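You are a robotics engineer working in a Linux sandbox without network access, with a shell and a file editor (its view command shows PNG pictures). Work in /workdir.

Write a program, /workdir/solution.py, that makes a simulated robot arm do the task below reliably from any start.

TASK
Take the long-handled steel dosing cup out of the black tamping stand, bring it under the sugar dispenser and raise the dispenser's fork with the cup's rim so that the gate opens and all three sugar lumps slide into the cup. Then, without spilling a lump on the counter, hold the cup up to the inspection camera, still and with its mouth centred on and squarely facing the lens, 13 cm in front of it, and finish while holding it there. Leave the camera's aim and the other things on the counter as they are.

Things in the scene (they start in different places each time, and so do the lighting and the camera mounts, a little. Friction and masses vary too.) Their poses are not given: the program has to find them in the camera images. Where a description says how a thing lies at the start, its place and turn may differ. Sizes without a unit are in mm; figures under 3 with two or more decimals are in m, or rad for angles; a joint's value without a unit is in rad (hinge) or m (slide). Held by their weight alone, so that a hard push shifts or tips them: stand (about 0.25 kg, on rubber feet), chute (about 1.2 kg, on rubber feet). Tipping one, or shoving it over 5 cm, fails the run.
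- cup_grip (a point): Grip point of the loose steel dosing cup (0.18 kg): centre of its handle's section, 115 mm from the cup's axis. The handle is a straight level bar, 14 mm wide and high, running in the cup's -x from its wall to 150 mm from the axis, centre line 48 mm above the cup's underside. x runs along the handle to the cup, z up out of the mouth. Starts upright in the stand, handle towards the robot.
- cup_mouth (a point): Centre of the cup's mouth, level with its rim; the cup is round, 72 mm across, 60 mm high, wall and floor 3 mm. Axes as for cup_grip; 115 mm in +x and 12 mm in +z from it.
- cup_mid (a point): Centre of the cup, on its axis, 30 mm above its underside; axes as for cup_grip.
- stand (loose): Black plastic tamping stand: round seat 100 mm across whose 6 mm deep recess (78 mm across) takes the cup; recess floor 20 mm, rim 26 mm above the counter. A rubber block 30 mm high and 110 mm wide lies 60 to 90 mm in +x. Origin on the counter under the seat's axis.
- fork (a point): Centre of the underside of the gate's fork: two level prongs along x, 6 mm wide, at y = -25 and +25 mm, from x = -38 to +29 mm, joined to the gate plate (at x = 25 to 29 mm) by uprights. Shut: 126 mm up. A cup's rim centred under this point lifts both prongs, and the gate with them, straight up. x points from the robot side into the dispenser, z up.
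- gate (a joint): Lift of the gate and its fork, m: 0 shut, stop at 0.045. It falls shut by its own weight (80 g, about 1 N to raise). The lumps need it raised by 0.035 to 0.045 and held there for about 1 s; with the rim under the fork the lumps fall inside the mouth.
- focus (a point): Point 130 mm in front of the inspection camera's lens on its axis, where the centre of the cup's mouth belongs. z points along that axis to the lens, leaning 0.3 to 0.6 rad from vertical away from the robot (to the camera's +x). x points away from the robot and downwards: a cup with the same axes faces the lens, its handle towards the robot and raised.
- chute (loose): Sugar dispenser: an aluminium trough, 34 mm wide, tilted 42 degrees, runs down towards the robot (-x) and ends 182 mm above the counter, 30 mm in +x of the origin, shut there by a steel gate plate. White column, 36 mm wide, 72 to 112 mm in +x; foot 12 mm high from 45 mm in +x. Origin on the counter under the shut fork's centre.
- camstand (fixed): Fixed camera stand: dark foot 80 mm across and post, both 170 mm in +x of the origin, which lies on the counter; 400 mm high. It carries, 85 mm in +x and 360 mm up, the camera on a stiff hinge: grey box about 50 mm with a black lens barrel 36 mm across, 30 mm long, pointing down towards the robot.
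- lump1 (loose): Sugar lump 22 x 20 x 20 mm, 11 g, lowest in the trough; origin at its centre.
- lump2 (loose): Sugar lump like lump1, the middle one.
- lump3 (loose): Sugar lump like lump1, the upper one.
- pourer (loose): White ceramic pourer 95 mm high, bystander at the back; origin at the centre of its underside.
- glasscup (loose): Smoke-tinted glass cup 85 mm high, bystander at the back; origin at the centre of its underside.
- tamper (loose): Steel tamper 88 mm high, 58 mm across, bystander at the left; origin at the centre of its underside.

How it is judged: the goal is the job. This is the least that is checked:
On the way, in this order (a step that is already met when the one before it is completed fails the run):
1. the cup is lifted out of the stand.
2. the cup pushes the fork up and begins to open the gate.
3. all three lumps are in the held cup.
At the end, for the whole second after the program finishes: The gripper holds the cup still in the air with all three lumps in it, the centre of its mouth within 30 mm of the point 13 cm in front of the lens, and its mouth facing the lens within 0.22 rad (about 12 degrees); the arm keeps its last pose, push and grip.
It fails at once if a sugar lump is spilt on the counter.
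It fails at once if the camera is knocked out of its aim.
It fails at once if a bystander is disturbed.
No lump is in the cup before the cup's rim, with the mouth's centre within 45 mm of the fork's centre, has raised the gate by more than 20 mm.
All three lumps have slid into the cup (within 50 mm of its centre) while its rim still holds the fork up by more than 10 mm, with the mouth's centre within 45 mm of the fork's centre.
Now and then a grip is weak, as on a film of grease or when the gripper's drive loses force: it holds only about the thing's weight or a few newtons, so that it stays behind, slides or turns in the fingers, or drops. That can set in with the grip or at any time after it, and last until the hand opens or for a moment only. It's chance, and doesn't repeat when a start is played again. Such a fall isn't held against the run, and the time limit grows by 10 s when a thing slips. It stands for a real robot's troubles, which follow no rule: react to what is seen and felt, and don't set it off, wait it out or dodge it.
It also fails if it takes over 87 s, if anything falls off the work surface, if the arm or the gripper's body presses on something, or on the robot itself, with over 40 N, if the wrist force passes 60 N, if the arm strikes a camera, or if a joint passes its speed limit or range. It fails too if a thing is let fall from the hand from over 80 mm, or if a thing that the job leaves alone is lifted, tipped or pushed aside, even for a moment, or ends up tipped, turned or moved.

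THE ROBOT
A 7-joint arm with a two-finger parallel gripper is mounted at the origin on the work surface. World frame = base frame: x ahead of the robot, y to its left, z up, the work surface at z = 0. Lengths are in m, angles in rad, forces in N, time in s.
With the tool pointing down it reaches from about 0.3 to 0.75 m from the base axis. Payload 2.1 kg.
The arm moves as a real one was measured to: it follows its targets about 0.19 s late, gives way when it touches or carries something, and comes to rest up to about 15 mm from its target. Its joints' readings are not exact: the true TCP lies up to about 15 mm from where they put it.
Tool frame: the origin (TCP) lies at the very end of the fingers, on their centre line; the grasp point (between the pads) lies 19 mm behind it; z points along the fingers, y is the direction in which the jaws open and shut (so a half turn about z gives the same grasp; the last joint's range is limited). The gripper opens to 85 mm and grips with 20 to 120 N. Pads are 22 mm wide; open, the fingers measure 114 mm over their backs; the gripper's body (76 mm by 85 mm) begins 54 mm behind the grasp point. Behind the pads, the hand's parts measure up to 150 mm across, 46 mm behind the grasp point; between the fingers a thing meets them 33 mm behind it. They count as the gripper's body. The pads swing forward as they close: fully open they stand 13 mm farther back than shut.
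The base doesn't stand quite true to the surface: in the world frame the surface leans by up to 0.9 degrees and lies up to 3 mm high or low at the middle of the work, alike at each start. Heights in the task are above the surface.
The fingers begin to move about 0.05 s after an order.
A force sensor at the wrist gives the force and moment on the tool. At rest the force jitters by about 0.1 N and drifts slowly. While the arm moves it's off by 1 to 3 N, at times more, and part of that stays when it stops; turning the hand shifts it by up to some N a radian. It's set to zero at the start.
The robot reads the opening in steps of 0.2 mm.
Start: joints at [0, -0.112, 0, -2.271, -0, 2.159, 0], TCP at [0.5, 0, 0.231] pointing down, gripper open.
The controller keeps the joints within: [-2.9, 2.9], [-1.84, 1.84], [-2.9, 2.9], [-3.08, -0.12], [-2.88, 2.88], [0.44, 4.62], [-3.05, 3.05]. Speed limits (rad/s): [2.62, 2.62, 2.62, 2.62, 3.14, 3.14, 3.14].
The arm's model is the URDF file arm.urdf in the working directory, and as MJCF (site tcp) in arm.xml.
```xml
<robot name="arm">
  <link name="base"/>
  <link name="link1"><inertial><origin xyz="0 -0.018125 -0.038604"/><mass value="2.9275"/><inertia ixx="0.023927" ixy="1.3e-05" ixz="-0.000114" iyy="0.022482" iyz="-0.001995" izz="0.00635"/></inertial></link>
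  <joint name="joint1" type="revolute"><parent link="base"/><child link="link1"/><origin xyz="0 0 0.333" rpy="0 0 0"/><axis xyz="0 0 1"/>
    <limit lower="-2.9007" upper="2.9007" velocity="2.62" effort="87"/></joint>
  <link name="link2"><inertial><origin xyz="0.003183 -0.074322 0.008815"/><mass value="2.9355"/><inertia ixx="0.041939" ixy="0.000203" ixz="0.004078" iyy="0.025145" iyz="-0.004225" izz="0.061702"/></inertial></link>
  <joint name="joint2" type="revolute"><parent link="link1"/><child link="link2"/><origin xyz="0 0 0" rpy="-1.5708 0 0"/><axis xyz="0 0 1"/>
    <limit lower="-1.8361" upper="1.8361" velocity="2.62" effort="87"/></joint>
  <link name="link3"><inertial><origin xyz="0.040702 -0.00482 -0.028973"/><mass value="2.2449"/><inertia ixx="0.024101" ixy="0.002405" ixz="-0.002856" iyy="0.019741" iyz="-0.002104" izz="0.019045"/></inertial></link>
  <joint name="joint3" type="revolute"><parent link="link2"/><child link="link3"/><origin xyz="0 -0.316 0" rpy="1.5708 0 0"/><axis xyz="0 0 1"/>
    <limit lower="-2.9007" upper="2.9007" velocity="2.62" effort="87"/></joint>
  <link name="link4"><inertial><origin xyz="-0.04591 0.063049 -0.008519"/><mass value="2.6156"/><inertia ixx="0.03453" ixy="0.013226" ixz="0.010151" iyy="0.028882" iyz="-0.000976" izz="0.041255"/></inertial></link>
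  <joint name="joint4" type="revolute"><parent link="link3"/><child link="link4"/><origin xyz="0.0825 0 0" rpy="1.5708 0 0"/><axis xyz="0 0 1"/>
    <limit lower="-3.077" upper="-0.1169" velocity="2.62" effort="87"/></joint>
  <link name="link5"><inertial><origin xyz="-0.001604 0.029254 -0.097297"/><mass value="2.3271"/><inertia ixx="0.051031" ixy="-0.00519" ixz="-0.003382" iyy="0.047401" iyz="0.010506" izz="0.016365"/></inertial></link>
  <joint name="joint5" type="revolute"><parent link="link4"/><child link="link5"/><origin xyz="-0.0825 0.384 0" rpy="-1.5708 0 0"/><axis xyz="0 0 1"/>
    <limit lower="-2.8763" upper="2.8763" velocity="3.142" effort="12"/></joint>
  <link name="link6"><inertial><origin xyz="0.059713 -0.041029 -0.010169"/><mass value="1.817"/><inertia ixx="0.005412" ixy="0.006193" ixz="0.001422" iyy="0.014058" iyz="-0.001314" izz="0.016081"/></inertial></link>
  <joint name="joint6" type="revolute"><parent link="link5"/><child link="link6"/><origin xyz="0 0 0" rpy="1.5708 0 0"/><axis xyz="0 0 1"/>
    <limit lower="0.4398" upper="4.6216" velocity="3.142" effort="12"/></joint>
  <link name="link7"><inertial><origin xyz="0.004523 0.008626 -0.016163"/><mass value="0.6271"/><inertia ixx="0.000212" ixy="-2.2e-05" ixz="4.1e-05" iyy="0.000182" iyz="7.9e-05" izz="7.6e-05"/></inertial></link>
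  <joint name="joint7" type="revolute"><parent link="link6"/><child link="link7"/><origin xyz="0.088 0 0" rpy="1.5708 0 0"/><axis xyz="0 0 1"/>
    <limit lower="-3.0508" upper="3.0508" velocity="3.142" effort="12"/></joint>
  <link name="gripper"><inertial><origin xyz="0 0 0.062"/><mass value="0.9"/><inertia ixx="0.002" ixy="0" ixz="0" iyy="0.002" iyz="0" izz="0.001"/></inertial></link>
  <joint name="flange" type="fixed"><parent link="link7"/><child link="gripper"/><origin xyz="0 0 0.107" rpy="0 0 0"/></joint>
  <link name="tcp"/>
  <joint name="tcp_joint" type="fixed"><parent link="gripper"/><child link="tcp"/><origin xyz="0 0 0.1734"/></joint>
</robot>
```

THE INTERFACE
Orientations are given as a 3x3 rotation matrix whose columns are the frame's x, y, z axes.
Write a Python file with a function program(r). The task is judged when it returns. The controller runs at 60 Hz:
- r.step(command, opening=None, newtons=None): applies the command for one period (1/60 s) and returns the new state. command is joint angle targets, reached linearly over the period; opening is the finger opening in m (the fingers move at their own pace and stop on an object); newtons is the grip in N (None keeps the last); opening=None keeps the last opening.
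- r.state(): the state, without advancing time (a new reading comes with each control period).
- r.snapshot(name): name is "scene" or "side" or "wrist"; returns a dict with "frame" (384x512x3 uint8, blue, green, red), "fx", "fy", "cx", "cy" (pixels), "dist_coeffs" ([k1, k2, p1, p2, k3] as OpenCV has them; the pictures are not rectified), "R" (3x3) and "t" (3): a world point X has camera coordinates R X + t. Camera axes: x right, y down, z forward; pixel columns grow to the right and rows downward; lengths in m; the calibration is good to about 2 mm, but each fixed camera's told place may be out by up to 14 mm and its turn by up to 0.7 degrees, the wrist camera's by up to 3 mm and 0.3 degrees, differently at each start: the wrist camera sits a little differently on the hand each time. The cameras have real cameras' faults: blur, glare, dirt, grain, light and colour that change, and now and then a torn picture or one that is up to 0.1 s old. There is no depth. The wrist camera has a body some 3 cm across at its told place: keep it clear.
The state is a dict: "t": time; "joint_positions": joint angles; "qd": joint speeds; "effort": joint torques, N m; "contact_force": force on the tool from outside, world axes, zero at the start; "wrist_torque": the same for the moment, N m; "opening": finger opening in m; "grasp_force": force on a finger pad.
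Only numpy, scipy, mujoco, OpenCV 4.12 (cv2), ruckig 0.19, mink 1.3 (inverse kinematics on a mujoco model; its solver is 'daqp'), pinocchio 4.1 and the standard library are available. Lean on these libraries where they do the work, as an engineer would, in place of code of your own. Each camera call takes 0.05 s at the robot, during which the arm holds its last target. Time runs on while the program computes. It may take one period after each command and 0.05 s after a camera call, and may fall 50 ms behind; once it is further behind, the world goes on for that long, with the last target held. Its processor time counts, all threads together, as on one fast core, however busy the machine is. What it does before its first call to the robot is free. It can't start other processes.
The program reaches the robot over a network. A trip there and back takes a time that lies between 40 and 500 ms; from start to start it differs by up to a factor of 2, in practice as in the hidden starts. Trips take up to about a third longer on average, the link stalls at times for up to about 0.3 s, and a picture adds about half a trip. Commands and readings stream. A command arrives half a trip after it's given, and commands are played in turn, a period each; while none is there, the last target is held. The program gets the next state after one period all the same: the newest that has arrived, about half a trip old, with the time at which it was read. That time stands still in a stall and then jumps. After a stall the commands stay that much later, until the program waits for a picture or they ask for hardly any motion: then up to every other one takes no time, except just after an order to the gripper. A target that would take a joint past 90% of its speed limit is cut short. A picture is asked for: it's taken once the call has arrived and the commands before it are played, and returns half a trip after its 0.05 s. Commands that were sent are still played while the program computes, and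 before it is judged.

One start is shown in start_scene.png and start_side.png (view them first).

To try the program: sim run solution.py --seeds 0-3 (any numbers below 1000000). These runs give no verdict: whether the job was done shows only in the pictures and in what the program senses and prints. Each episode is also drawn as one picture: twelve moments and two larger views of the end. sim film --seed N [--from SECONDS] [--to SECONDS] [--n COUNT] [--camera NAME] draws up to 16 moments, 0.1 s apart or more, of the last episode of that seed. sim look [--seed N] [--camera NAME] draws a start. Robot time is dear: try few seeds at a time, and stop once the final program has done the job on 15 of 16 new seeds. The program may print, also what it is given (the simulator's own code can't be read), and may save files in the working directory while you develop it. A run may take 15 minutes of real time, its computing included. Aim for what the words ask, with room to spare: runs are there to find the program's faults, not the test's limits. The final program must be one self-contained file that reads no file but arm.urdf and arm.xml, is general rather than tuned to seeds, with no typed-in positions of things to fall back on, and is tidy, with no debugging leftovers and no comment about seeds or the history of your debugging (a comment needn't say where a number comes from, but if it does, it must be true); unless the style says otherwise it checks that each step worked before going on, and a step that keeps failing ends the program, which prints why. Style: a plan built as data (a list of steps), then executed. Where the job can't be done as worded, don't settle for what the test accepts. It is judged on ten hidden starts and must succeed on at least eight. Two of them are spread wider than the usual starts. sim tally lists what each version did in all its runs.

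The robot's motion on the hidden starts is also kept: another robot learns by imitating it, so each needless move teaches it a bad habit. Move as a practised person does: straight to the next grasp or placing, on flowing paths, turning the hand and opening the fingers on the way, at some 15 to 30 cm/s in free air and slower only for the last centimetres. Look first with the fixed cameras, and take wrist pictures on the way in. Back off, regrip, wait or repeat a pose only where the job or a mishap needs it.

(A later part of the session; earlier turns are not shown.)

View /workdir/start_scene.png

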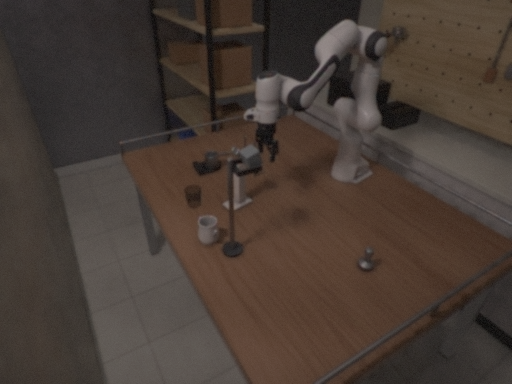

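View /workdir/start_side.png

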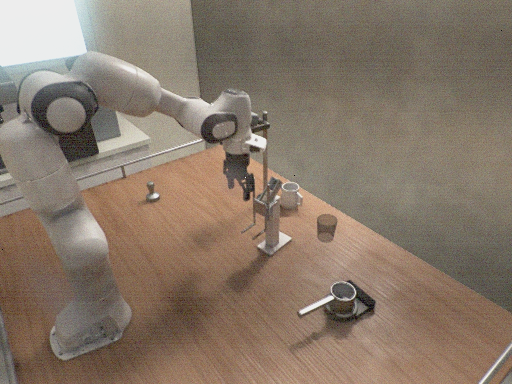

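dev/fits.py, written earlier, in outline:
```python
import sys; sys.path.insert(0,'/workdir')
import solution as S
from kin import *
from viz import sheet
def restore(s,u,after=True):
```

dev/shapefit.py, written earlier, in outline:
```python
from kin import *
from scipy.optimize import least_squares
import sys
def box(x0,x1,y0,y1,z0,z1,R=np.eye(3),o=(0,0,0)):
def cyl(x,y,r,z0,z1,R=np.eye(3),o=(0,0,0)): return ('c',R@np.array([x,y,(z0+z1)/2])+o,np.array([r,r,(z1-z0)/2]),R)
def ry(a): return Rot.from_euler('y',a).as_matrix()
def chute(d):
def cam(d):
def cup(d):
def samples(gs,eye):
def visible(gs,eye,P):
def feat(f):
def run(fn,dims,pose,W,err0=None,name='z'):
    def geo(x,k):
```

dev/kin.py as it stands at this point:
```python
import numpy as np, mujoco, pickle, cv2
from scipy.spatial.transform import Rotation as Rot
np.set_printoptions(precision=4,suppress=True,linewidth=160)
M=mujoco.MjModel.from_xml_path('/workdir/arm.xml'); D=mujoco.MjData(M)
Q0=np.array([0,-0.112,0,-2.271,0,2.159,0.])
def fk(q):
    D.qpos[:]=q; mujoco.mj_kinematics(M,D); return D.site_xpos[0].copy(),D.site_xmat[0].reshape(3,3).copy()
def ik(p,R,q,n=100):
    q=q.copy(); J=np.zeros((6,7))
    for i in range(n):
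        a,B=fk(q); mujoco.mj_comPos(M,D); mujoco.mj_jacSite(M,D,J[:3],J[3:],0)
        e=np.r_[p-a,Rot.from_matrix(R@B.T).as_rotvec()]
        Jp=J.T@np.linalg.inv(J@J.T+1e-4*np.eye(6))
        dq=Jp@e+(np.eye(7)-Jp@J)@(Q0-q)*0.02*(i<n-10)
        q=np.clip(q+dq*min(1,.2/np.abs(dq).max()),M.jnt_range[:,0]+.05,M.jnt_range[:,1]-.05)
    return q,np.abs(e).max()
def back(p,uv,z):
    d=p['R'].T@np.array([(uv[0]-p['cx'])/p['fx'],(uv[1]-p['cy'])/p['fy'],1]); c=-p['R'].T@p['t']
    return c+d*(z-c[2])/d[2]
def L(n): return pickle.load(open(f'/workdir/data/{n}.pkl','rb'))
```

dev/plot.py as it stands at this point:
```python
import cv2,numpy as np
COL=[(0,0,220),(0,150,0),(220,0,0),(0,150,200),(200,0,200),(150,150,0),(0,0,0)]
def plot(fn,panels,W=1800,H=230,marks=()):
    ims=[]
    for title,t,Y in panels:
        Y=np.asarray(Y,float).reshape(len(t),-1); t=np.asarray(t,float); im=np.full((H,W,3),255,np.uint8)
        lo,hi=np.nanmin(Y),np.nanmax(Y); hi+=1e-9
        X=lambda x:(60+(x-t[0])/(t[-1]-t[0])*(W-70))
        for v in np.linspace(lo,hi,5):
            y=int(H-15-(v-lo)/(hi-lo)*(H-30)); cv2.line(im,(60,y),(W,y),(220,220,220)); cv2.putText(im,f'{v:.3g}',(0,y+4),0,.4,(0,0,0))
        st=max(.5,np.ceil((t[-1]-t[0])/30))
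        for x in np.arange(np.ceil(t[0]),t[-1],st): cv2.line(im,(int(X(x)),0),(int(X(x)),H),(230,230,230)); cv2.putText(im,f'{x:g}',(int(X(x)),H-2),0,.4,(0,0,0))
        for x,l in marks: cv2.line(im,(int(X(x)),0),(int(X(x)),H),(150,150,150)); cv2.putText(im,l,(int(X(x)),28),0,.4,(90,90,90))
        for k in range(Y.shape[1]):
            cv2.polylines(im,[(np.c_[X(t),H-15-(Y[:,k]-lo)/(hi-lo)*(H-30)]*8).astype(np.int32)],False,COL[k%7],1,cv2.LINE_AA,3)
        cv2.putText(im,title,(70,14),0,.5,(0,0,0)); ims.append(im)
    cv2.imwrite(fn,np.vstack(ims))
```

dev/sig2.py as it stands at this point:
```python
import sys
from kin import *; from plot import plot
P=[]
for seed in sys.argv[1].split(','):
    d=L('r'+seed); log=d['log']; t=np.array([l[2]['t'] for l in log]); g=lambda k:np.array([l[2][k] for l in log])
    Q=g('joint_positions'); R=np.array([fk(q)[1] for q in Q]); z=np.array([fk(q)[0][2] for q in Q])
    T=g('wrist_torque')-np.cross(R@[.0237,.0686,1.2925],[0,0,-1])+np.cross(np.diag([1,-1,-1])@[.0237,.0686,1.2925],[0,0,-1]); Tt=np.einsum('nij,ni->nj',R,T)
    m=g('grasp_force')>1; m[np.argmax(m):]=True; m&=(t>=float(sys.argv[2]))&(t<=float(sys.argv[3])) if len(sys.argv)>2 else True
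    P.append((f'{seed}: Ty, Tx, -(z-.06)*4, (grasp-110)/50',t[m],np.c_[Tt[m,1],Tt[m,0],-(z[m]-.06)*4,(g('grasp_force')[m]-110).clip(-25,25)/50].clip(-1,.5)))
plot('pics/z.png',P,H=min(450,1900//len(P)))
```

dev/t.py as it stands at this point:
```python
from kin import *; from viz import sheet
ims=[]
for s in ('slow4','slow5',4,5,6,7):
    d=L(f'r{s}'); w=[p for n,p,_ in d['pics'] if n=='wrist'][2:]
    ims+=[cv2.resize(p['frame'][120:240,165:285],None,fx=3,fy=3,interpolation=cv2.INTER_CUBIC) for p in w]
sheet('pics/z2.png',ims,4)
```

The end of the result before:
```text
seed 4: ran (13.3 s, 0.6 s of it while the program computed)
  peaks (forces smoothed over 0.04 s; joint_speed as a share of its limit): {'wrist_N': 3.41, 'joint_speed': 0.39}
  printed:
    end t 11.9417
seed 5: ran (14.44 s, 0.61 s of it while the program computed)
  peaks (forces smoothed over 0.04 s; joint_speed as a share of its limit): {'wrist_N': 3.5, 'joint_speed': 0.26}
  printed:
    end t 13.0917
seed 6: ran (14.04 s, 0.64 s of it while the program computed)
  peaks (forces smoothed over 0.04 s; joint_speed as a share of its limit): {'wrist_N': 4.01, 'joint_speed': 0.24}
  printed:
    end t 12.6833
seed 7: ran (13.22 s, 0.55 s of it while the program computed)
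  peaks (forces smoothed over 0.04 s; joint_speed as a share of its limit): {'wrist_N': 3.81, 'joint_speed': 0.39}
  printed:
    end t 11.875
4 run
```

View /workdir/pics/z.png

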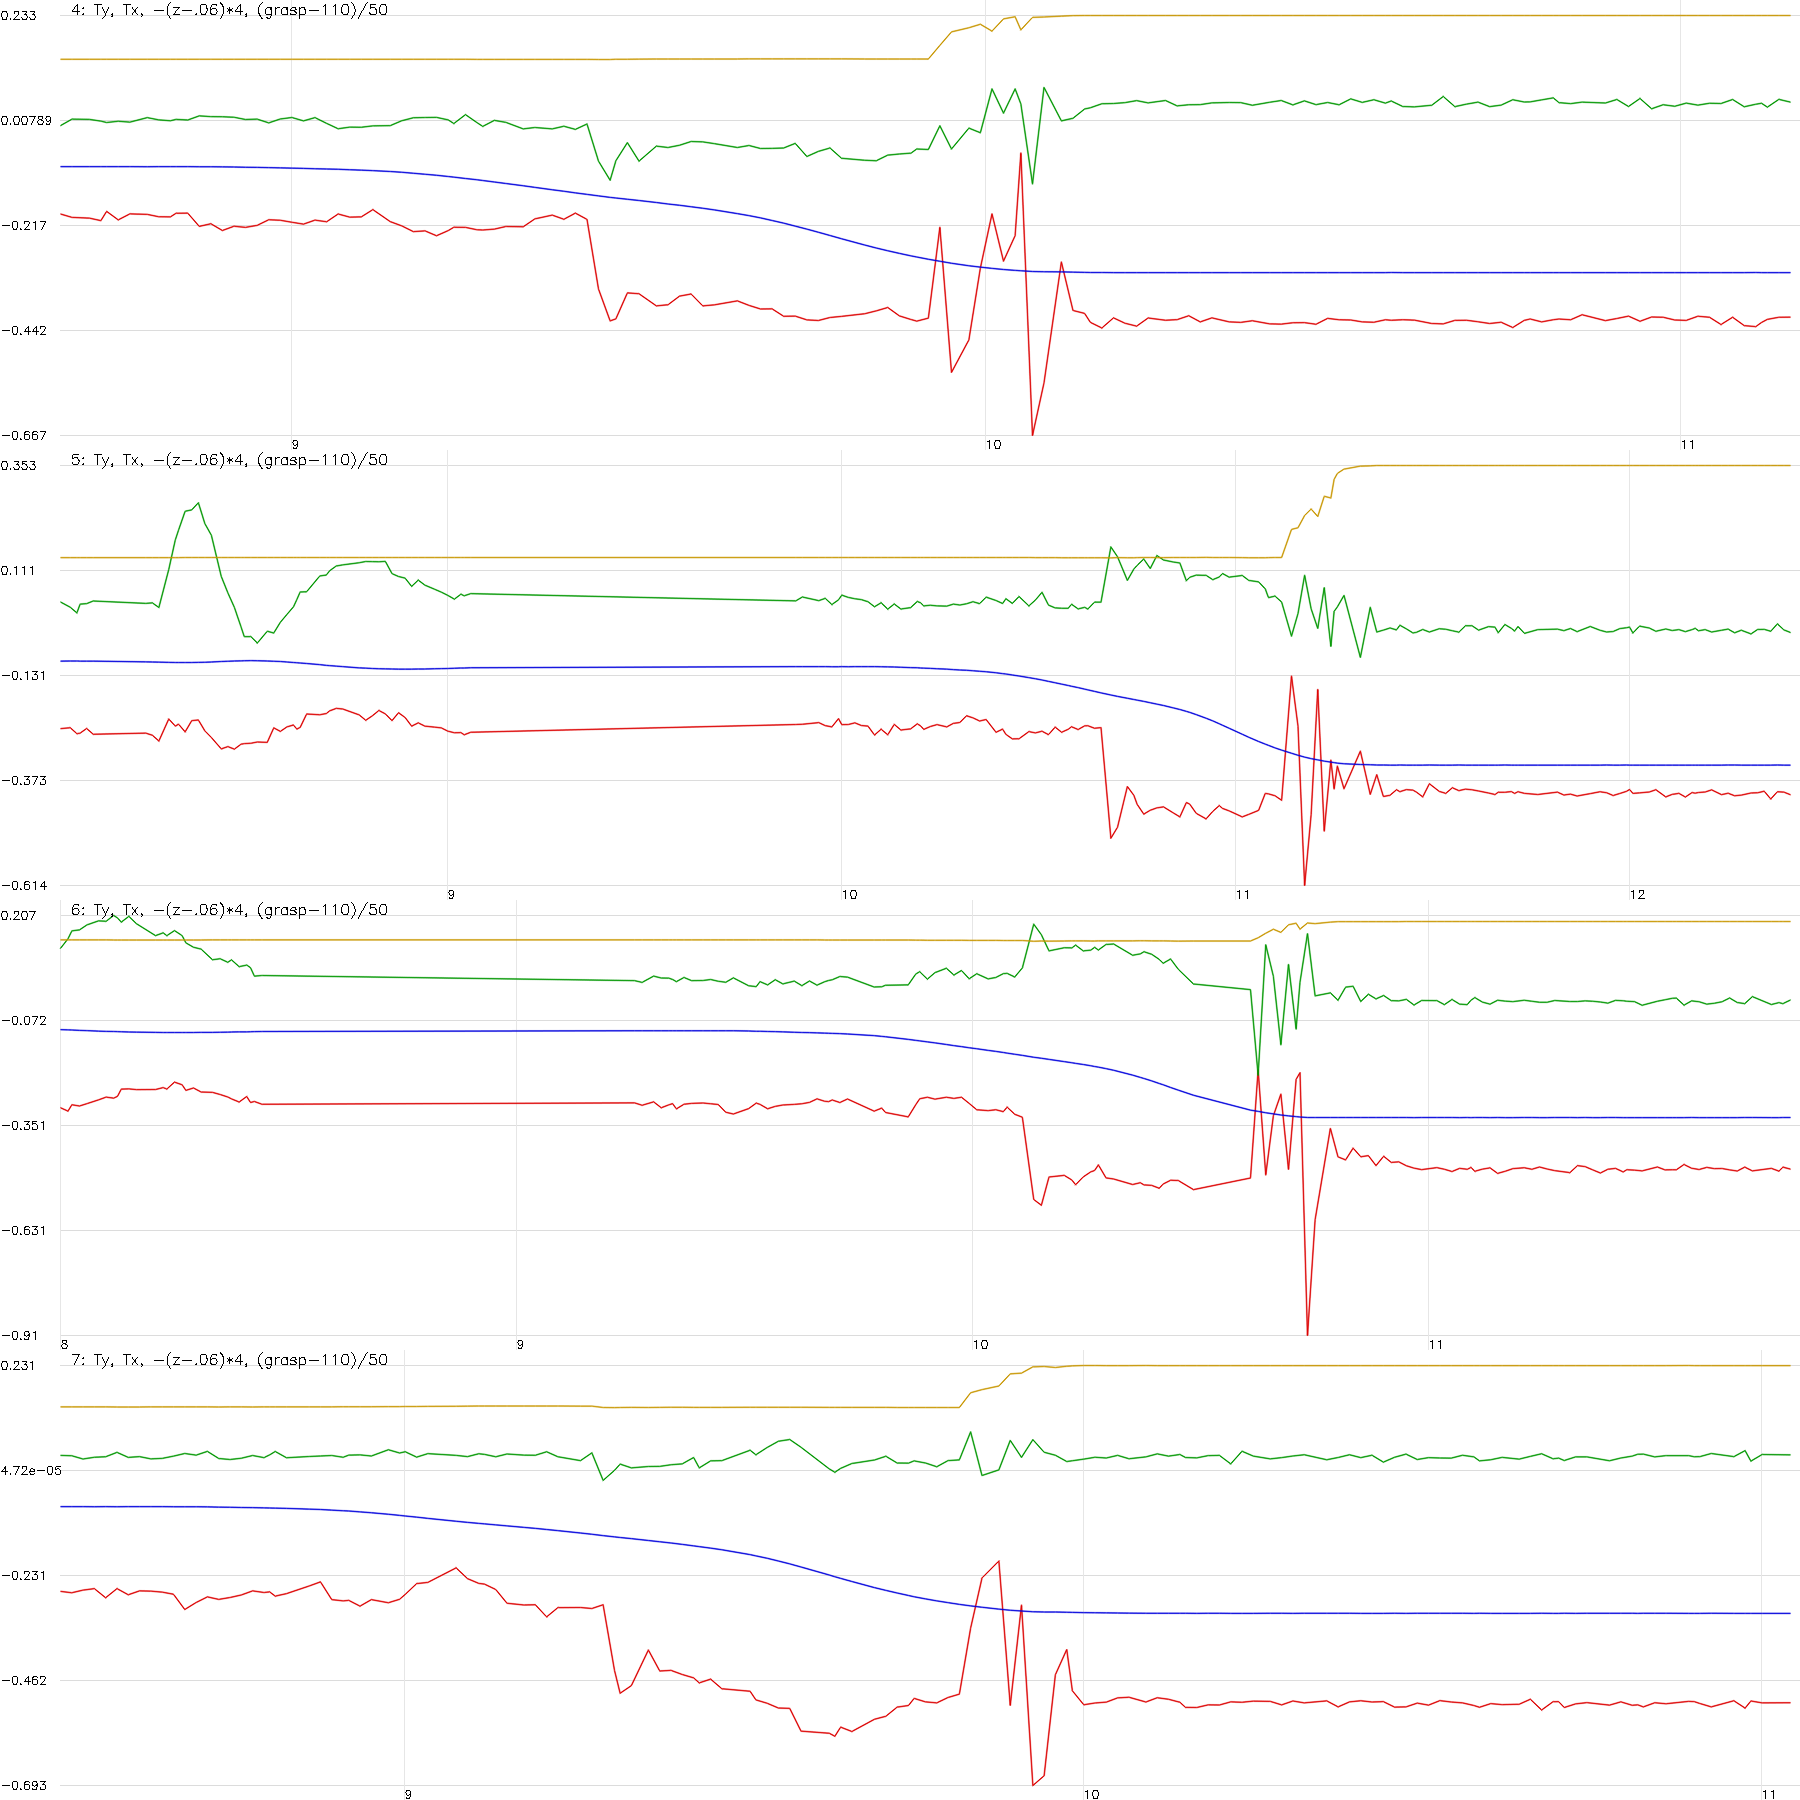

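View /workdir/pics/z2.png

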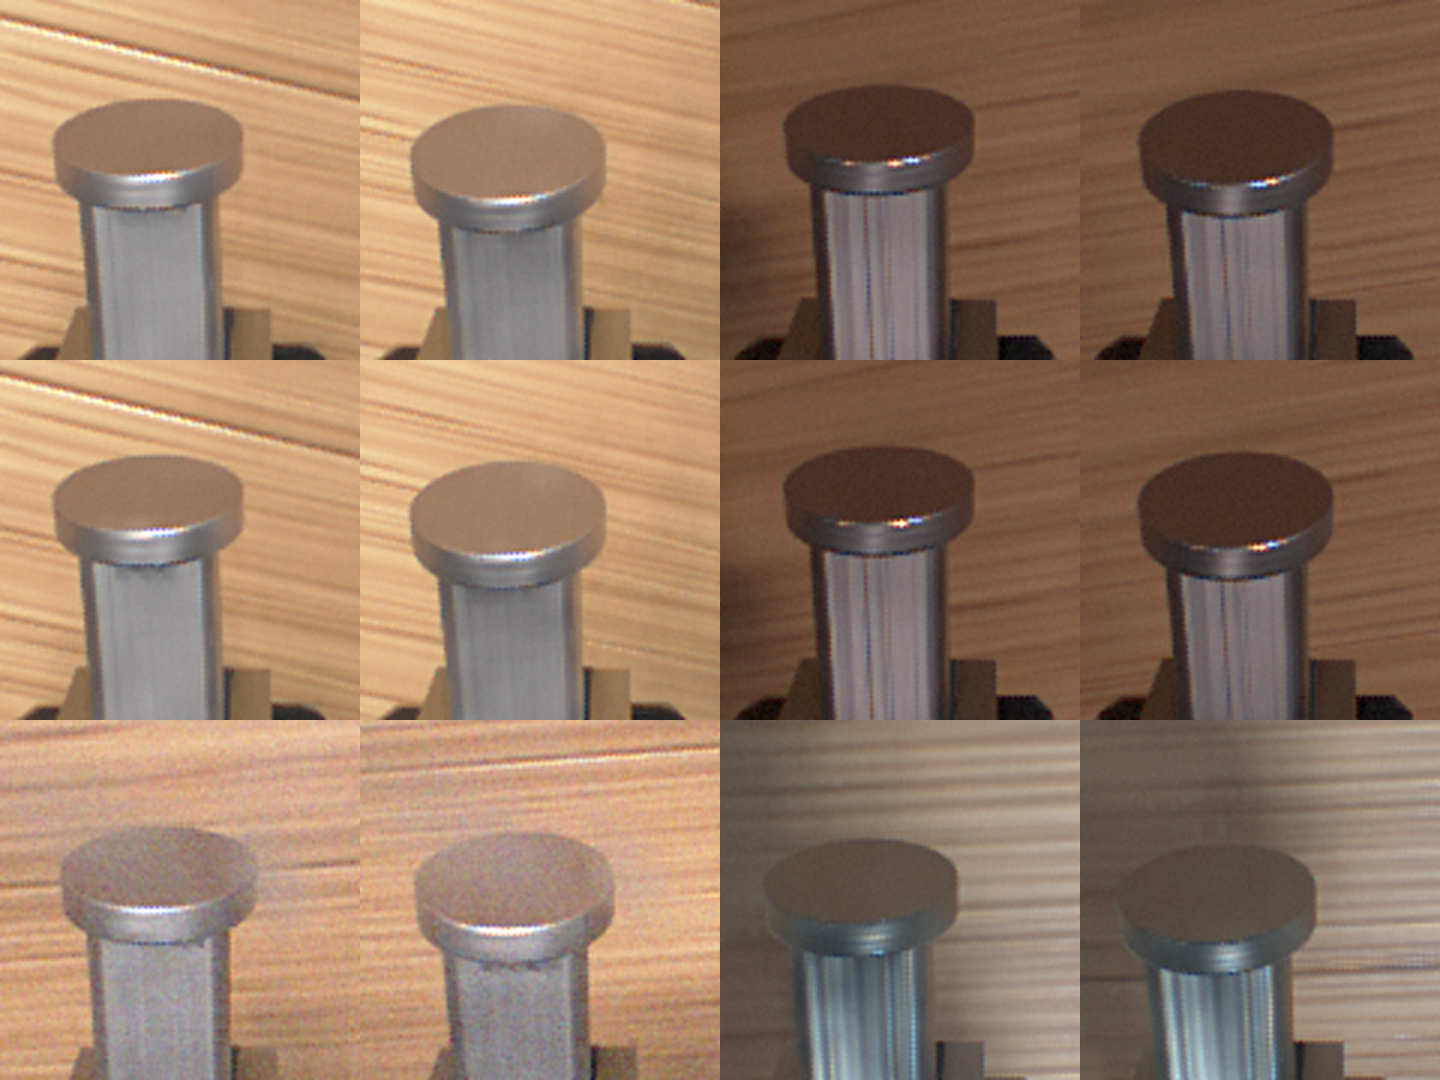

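```bash
cd /workdir; export OMP_NUM_THREADS=1 OPENBLAS_NUM_THREADS=1; cat > dev/knob.py <<'E'
from fits import *
import shapefit as sf
from scipy.optimize import least_squares
src=open('dev/shapefit.py').read()
W=[];tags=[]
for seed in ('slow4','slow5',4,5,6,7):
    d=L(f'r{seed}'); s=S.Scene(); u=d['ups'][4]; restore(s,u,False); s.arrange(u['joints'][0]); X=np.linalg.inv(s.frame('wrist'))@s.frame('grip')
    for p in [p for n,p,_ in d['pics'] if n=='wrist'][2:]: W.append((p,X)); tags.append(seed)
def shape(d,pitch,dx,dz):
    R=sf.ry(pitch); o=np.array([dx,0,dz])
    return [sf.cyl(0,0,d[0],d[1],d[2],R@sf.ry(np.pi/2),o)+(np.array([12,12,2]),), sf.box(d[2],-15,-d[3],d[3],-4,4,R,o)+(np.array([8,0,0]),)]
def geo(x,k):
    p,X=W[k]; e=x[4+4*k:][:4]; gs=shape(x[:4],e[0],e[1],e[2]); R=X[:3,:3]; t=X[:3,3]*1000+(e[3],0,0); eye=-R.T@t; P,T=sf.samples(gs,eye)
    pr=lambda X:(X@R.T+t)[:,:2]/(X@R.T+t)[:,2:]*p['fx']+[p['cx'],p['cy']]; return gs,eye,P,pr(P),pr(P+T)
x=np.r_[9.5,-39,-35,7,np.tile([0,0,0,0,.08,0,0,0],6)]; F=[sf.feat(p['frame']) for p,_ in W]
for reach in (5,4,3,2,2,2):
    obs=[]
    for k in range(len(W)):
        gs,eye,P,u,u2=geo(x,k); v=sf.visible(gs,eye,P); t=u2-u; t/=np.linalg.norm(t,axis=1)[:,None]; n=np.c_[-t[:,1],t[:,0]]; s=np.arange(-reach-1,reach+1.1,.5)
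        g=(u[v,None]+s[None,:,None]*n[v,None]).astype(np.float32); pr=cv2.remap(F[k],g[...,0],g[...,1],cv2.INTER_CUBIC)
        m=np.linalg.norm(pr[:,2:]-pr[:,:-2],axis=2); j=(m*np.exp(-.5*(s[1:-1]/reach)**2))[:,1:-1].argmax(1)+1; i=np.arange(len(j)); a,b,c=m[i,j-1],m[i,j],m[i,j+1]
        obs.append((v,u[v]+(s[1:-1][j]+.5*np.clip(.5*(a-c)/(a-2*b+c-1e-9),-.5,.5))[:,None]*n[v],n[v],b/(b+.05)*(b>=a)*(b>=c)))
    def res(x): return np.concatenate([w*((geo(x,k)[3][v]-q)*n).sum(1) for k,(v,q,n,w) in enumerate(obs)]+[(x[4:].reshape(-1,4)/[1,1.5,1.5,1]).ravel()])
    x=least_squares(res,x,loss='cauchy',f_scale=.7,x_scale='jac',max_nfev=5).x
print(x[:4]); print(x[4:].reshape(-1,8)); ims=[]
for k,(p,_) in enumerate(W):
    gs,eye,P,u,_=geo(x,k); im=cv2.resize(p['frame'][120:240,165:285],None,fx=4,fy=4,interpolation=cv2.INTER_CUBIC)
    for a in (u[sf.visible(gs,eye,P)]-(165,120)+.5)*4-.5: cv2.circle(im,tuple(np.round(a*8).astype(int)),12,(0,255,0),-1,cv2.LINE_AA,3)
    ims.append(im)
sheet('pics/z.png',ims,4)
E
python dev/knob.py; cat > dev/t.py <<'E'
from fits import *
ims=[]
for seed in ('slow4','slow5',4,5,6,7):
    d=L(f'r{seed}'); s=S.Scene(); u=d['ups'][4]; restore(s,u)
    for k in (-6,-3,-2):
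        n,shot,st=d['pics'][k]; ims.append(tile(s,S.Picture(n,shot,st['joint_positions']),(),'gate',str(seed),half=40,out=320,plain=True))
sheet('pics/z2.png',ims,6)
E
python dev/t.py
```

View /workdir/pics/z.png

View /workdir/pics/z2.png

```text
[ 10.0304 -38.6924 -34.7886   7.1958]
[[-0.0029  0.1259 -0.1251 -0.7568  0.0833 -0.0999  0.3757 -0.4478]
 [ 0.0006  0.247  -1.0609 -0.1809  0.072  -0.01   -0.0141 -0.2168]
 [-0.0001  0.1237 -0.1689 -0.7548  0.0813 -0.1953  0.7219 -0.4112]
 [-0.0034  0.1343 -0.5609 -0.1505  0.0839 -0.0498  0.0581 -0.1559]
 [ 0.0074 -0.8901  0.3183 -0.2939  0.0666 -0.8856  0.7427 -0.3883]
 [-0.0883  0.4908 -0.0431 -0.1687  0.0774  1.2153  0.8311 -0.4597]]
```

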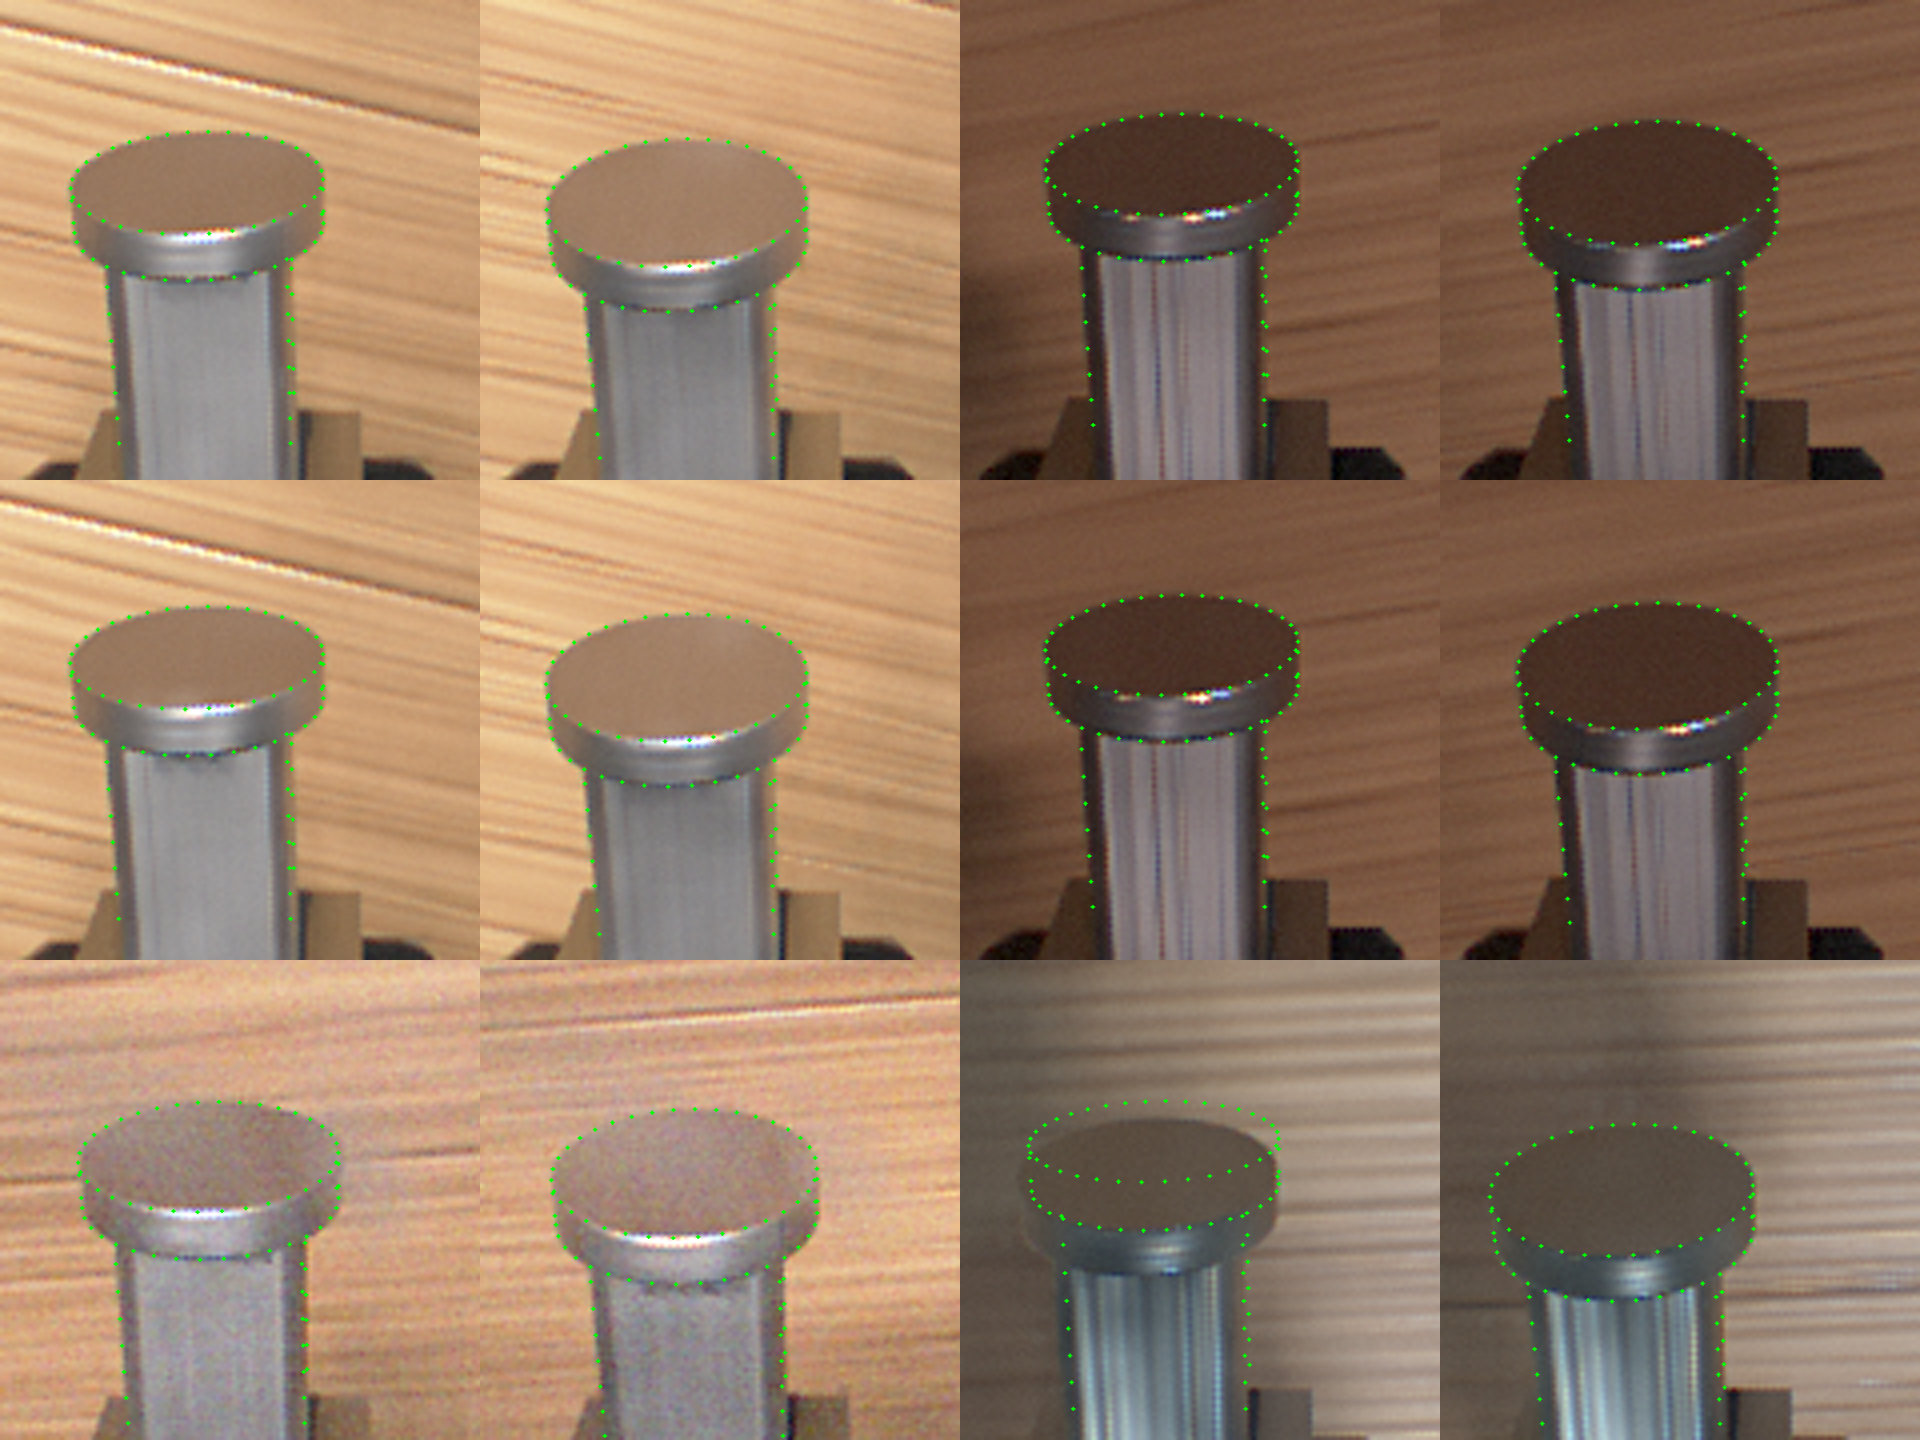

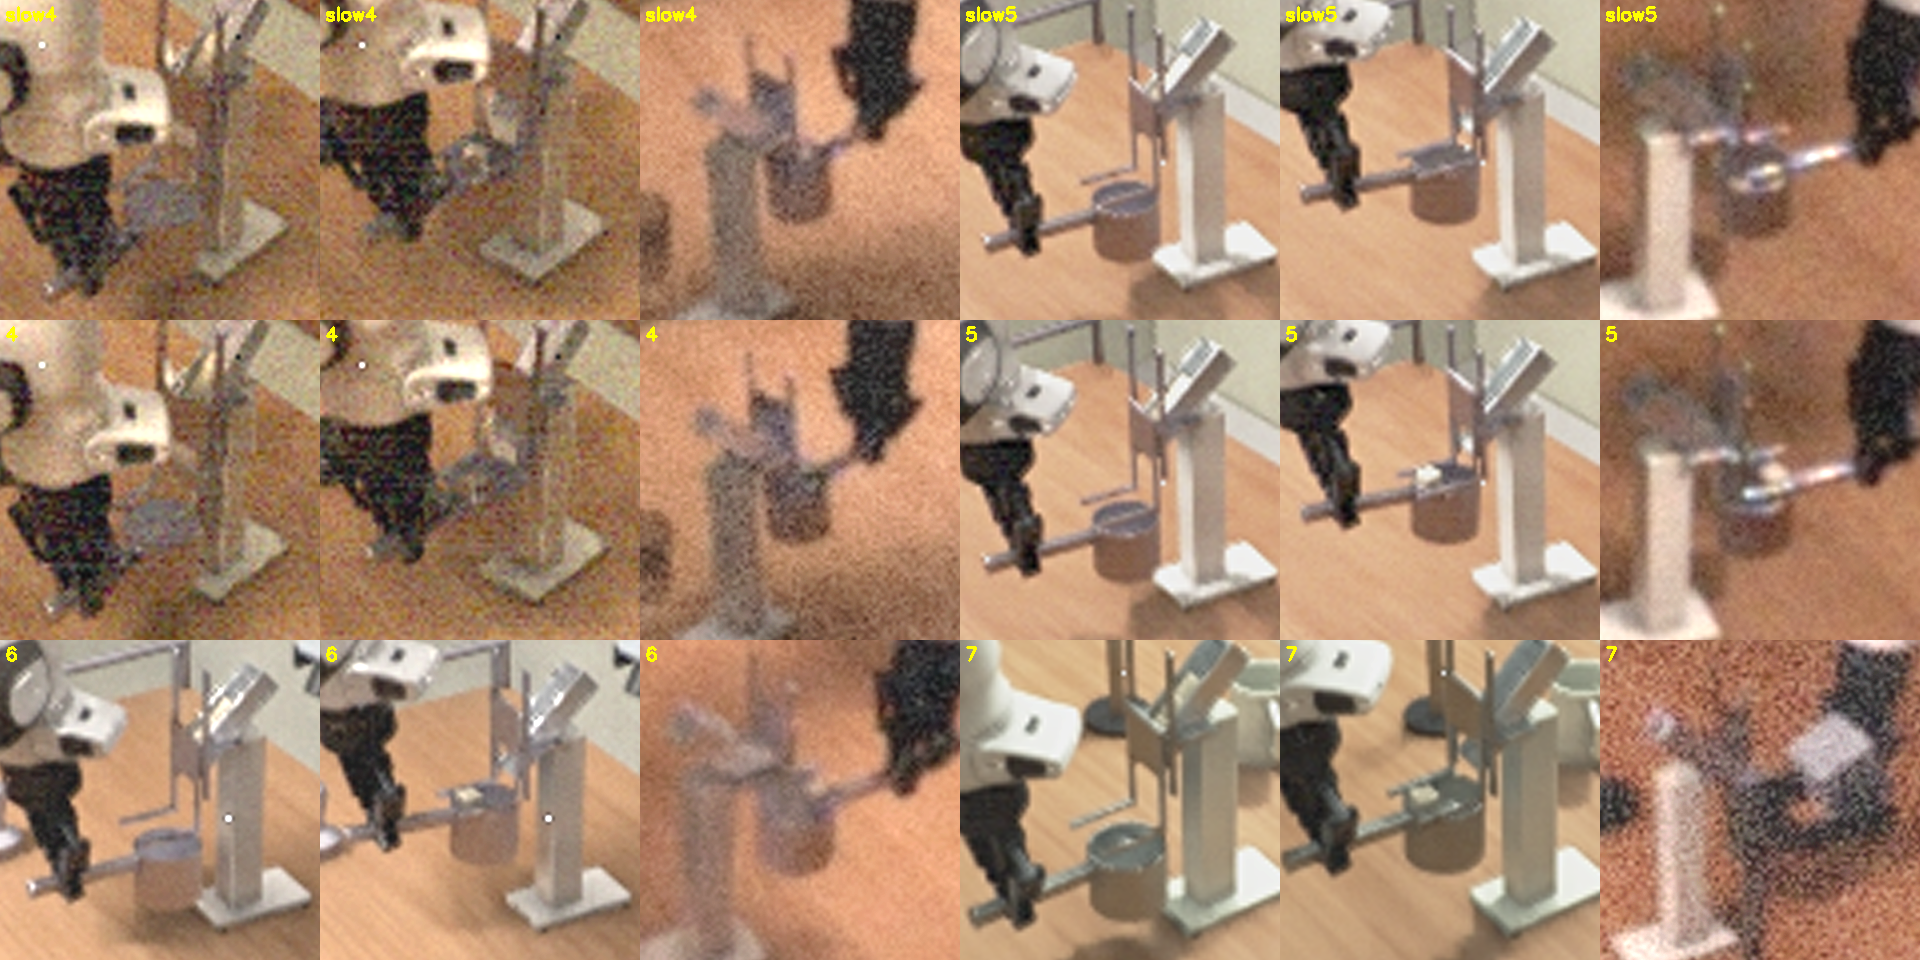

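```bash
cd /workdir; export OMP_NUM_THREADS=1 OPENBLAS_NUM_THREADS=1; cat > dev/mom.py <<'E'
from kin import *; from plot import plot
from scipy.optimize import least_squares
def series(log):
    S=[l[2] for l in log]; S=[s for i,s in enumerate(S) if i==0 or s['t']>S[i-1]['t']]
    t=np.array([s['t'] for s in S]); g=lambda k:np.array([s[k] for s in S]); R=[];V=[]
    for s in S:
        D.qpos[:]=s['joint_positions']; mujoco.mj_fwdPosition(M,D); J=np.zeros((6,7)); mujoco.mj_jacBody(M,D,J[:3],J[3:],8); R.append(D.xmat[8].reshape(3,3).copy()); V.append(J@s['qd'])
    return t,np.array(R),np.array(V),g('wrist_torque'),g('grasp_force')
def resid(x,ser,lag,k=3):
    t,R,V,T,G=ser; c=R@x[:3]; Vc=V[:,:3]+np.cross(V[:,3:],R[:,:,2]*x[3])
    dt=(t[k:]-t[:-k])[:,None]; A=(Vc[k:]-Vc[:-k])/dt
    stat=T+np.cross(c,[0,0,1])-np.cross(np.diag([1,-1,-1])@x[:3],[0,0,1])
    m=sum(stat[i:len(t)-k+i]*w for i,w in enumerate([.5]+[1]*(k-1)+[.5]))/k
    r=m+np.cross(c[k:],A)/9.81*x[4]
    if lag: r=m[lag:]+(np.cross(c[k:],A)/9.81*x[4])[:-lag]; r=np.vstack([r[:lag],r])
    return np.einsum('nij,ni->nj',R[k:],r),t[k:],G[k:],dt[:,0]
if __name__=='__main__':
  P=[]
  for name in ('survey11','r4','r5','r6','r7'):
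    d=L(name); log=[(0,0,s) for c,s in d[1]] if name[0]=='s' else d['log']; ser=series(log)
    for lag in (0,1):
        def f(x):
            r,t,G,dt=resid(x,ser,lag); return r[(G<1)&(dt<.1)].ravel()
        s=least_squares(f,[0,0,1.3,.05,1],loss='soft_l1',f_scale=.01); print(name,lag,s.x,s.fun.reshape(-1,3).std(0))
    r,t,G,dt=resid(np.array([.0237,.0686,1.2925,.05,1]),ser,0); P.append((name,t[dt<.1],r[dt<.1].clip(-.6,.3)))
  plot('pics/z.png',P,H=330)
E
python dev/mom.py
```

View /workdir/pics/z.png

```text
survey11 0 [0.0232 0.0685 1.2915 0.0722 1.0308] [0.0095 0.0058 0.0074]
survey11 1 [0.023  0.0685 1.2914 0.0625 1.0256] [0.0098 0.0069 0.0074]
r4 0 [-0.0685 -0.3365  1.2653  0.0245  1.2025] [0.0121 0.0057 0.0043]
r4 1 [-0.0746 -0.382   1.2682  0.0095  1.2143] [0.013  0.0067 0.0046]
r5 0 [-0.0093  0.0497  1.5276  0.0777  0.8379] [0.0072 0.0064 0.0073]
r5 1 [-0.0174  0.0971  1.5652  0.0365  0.8179] [0.0088 0.0065 0.0073]
r6 0 [-0.0493  0.0505  1.2503  0.0938  1.0607] [0.0045 0.0049 0.011 ]
r6 1 [-0.0586  0.1021  1.3008  0.0739  1.0156] [0.0066 0.0059 0.011 ]
r7 0 [-0.0536  0.0886  1.3917  0.045   0.9453] [0.0051 0.0043 0.0033]
r7 1 [-0.0575  0.1172  1.3803  0.0767  0.9444] [0.0062 0.0063 0.0032]
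```

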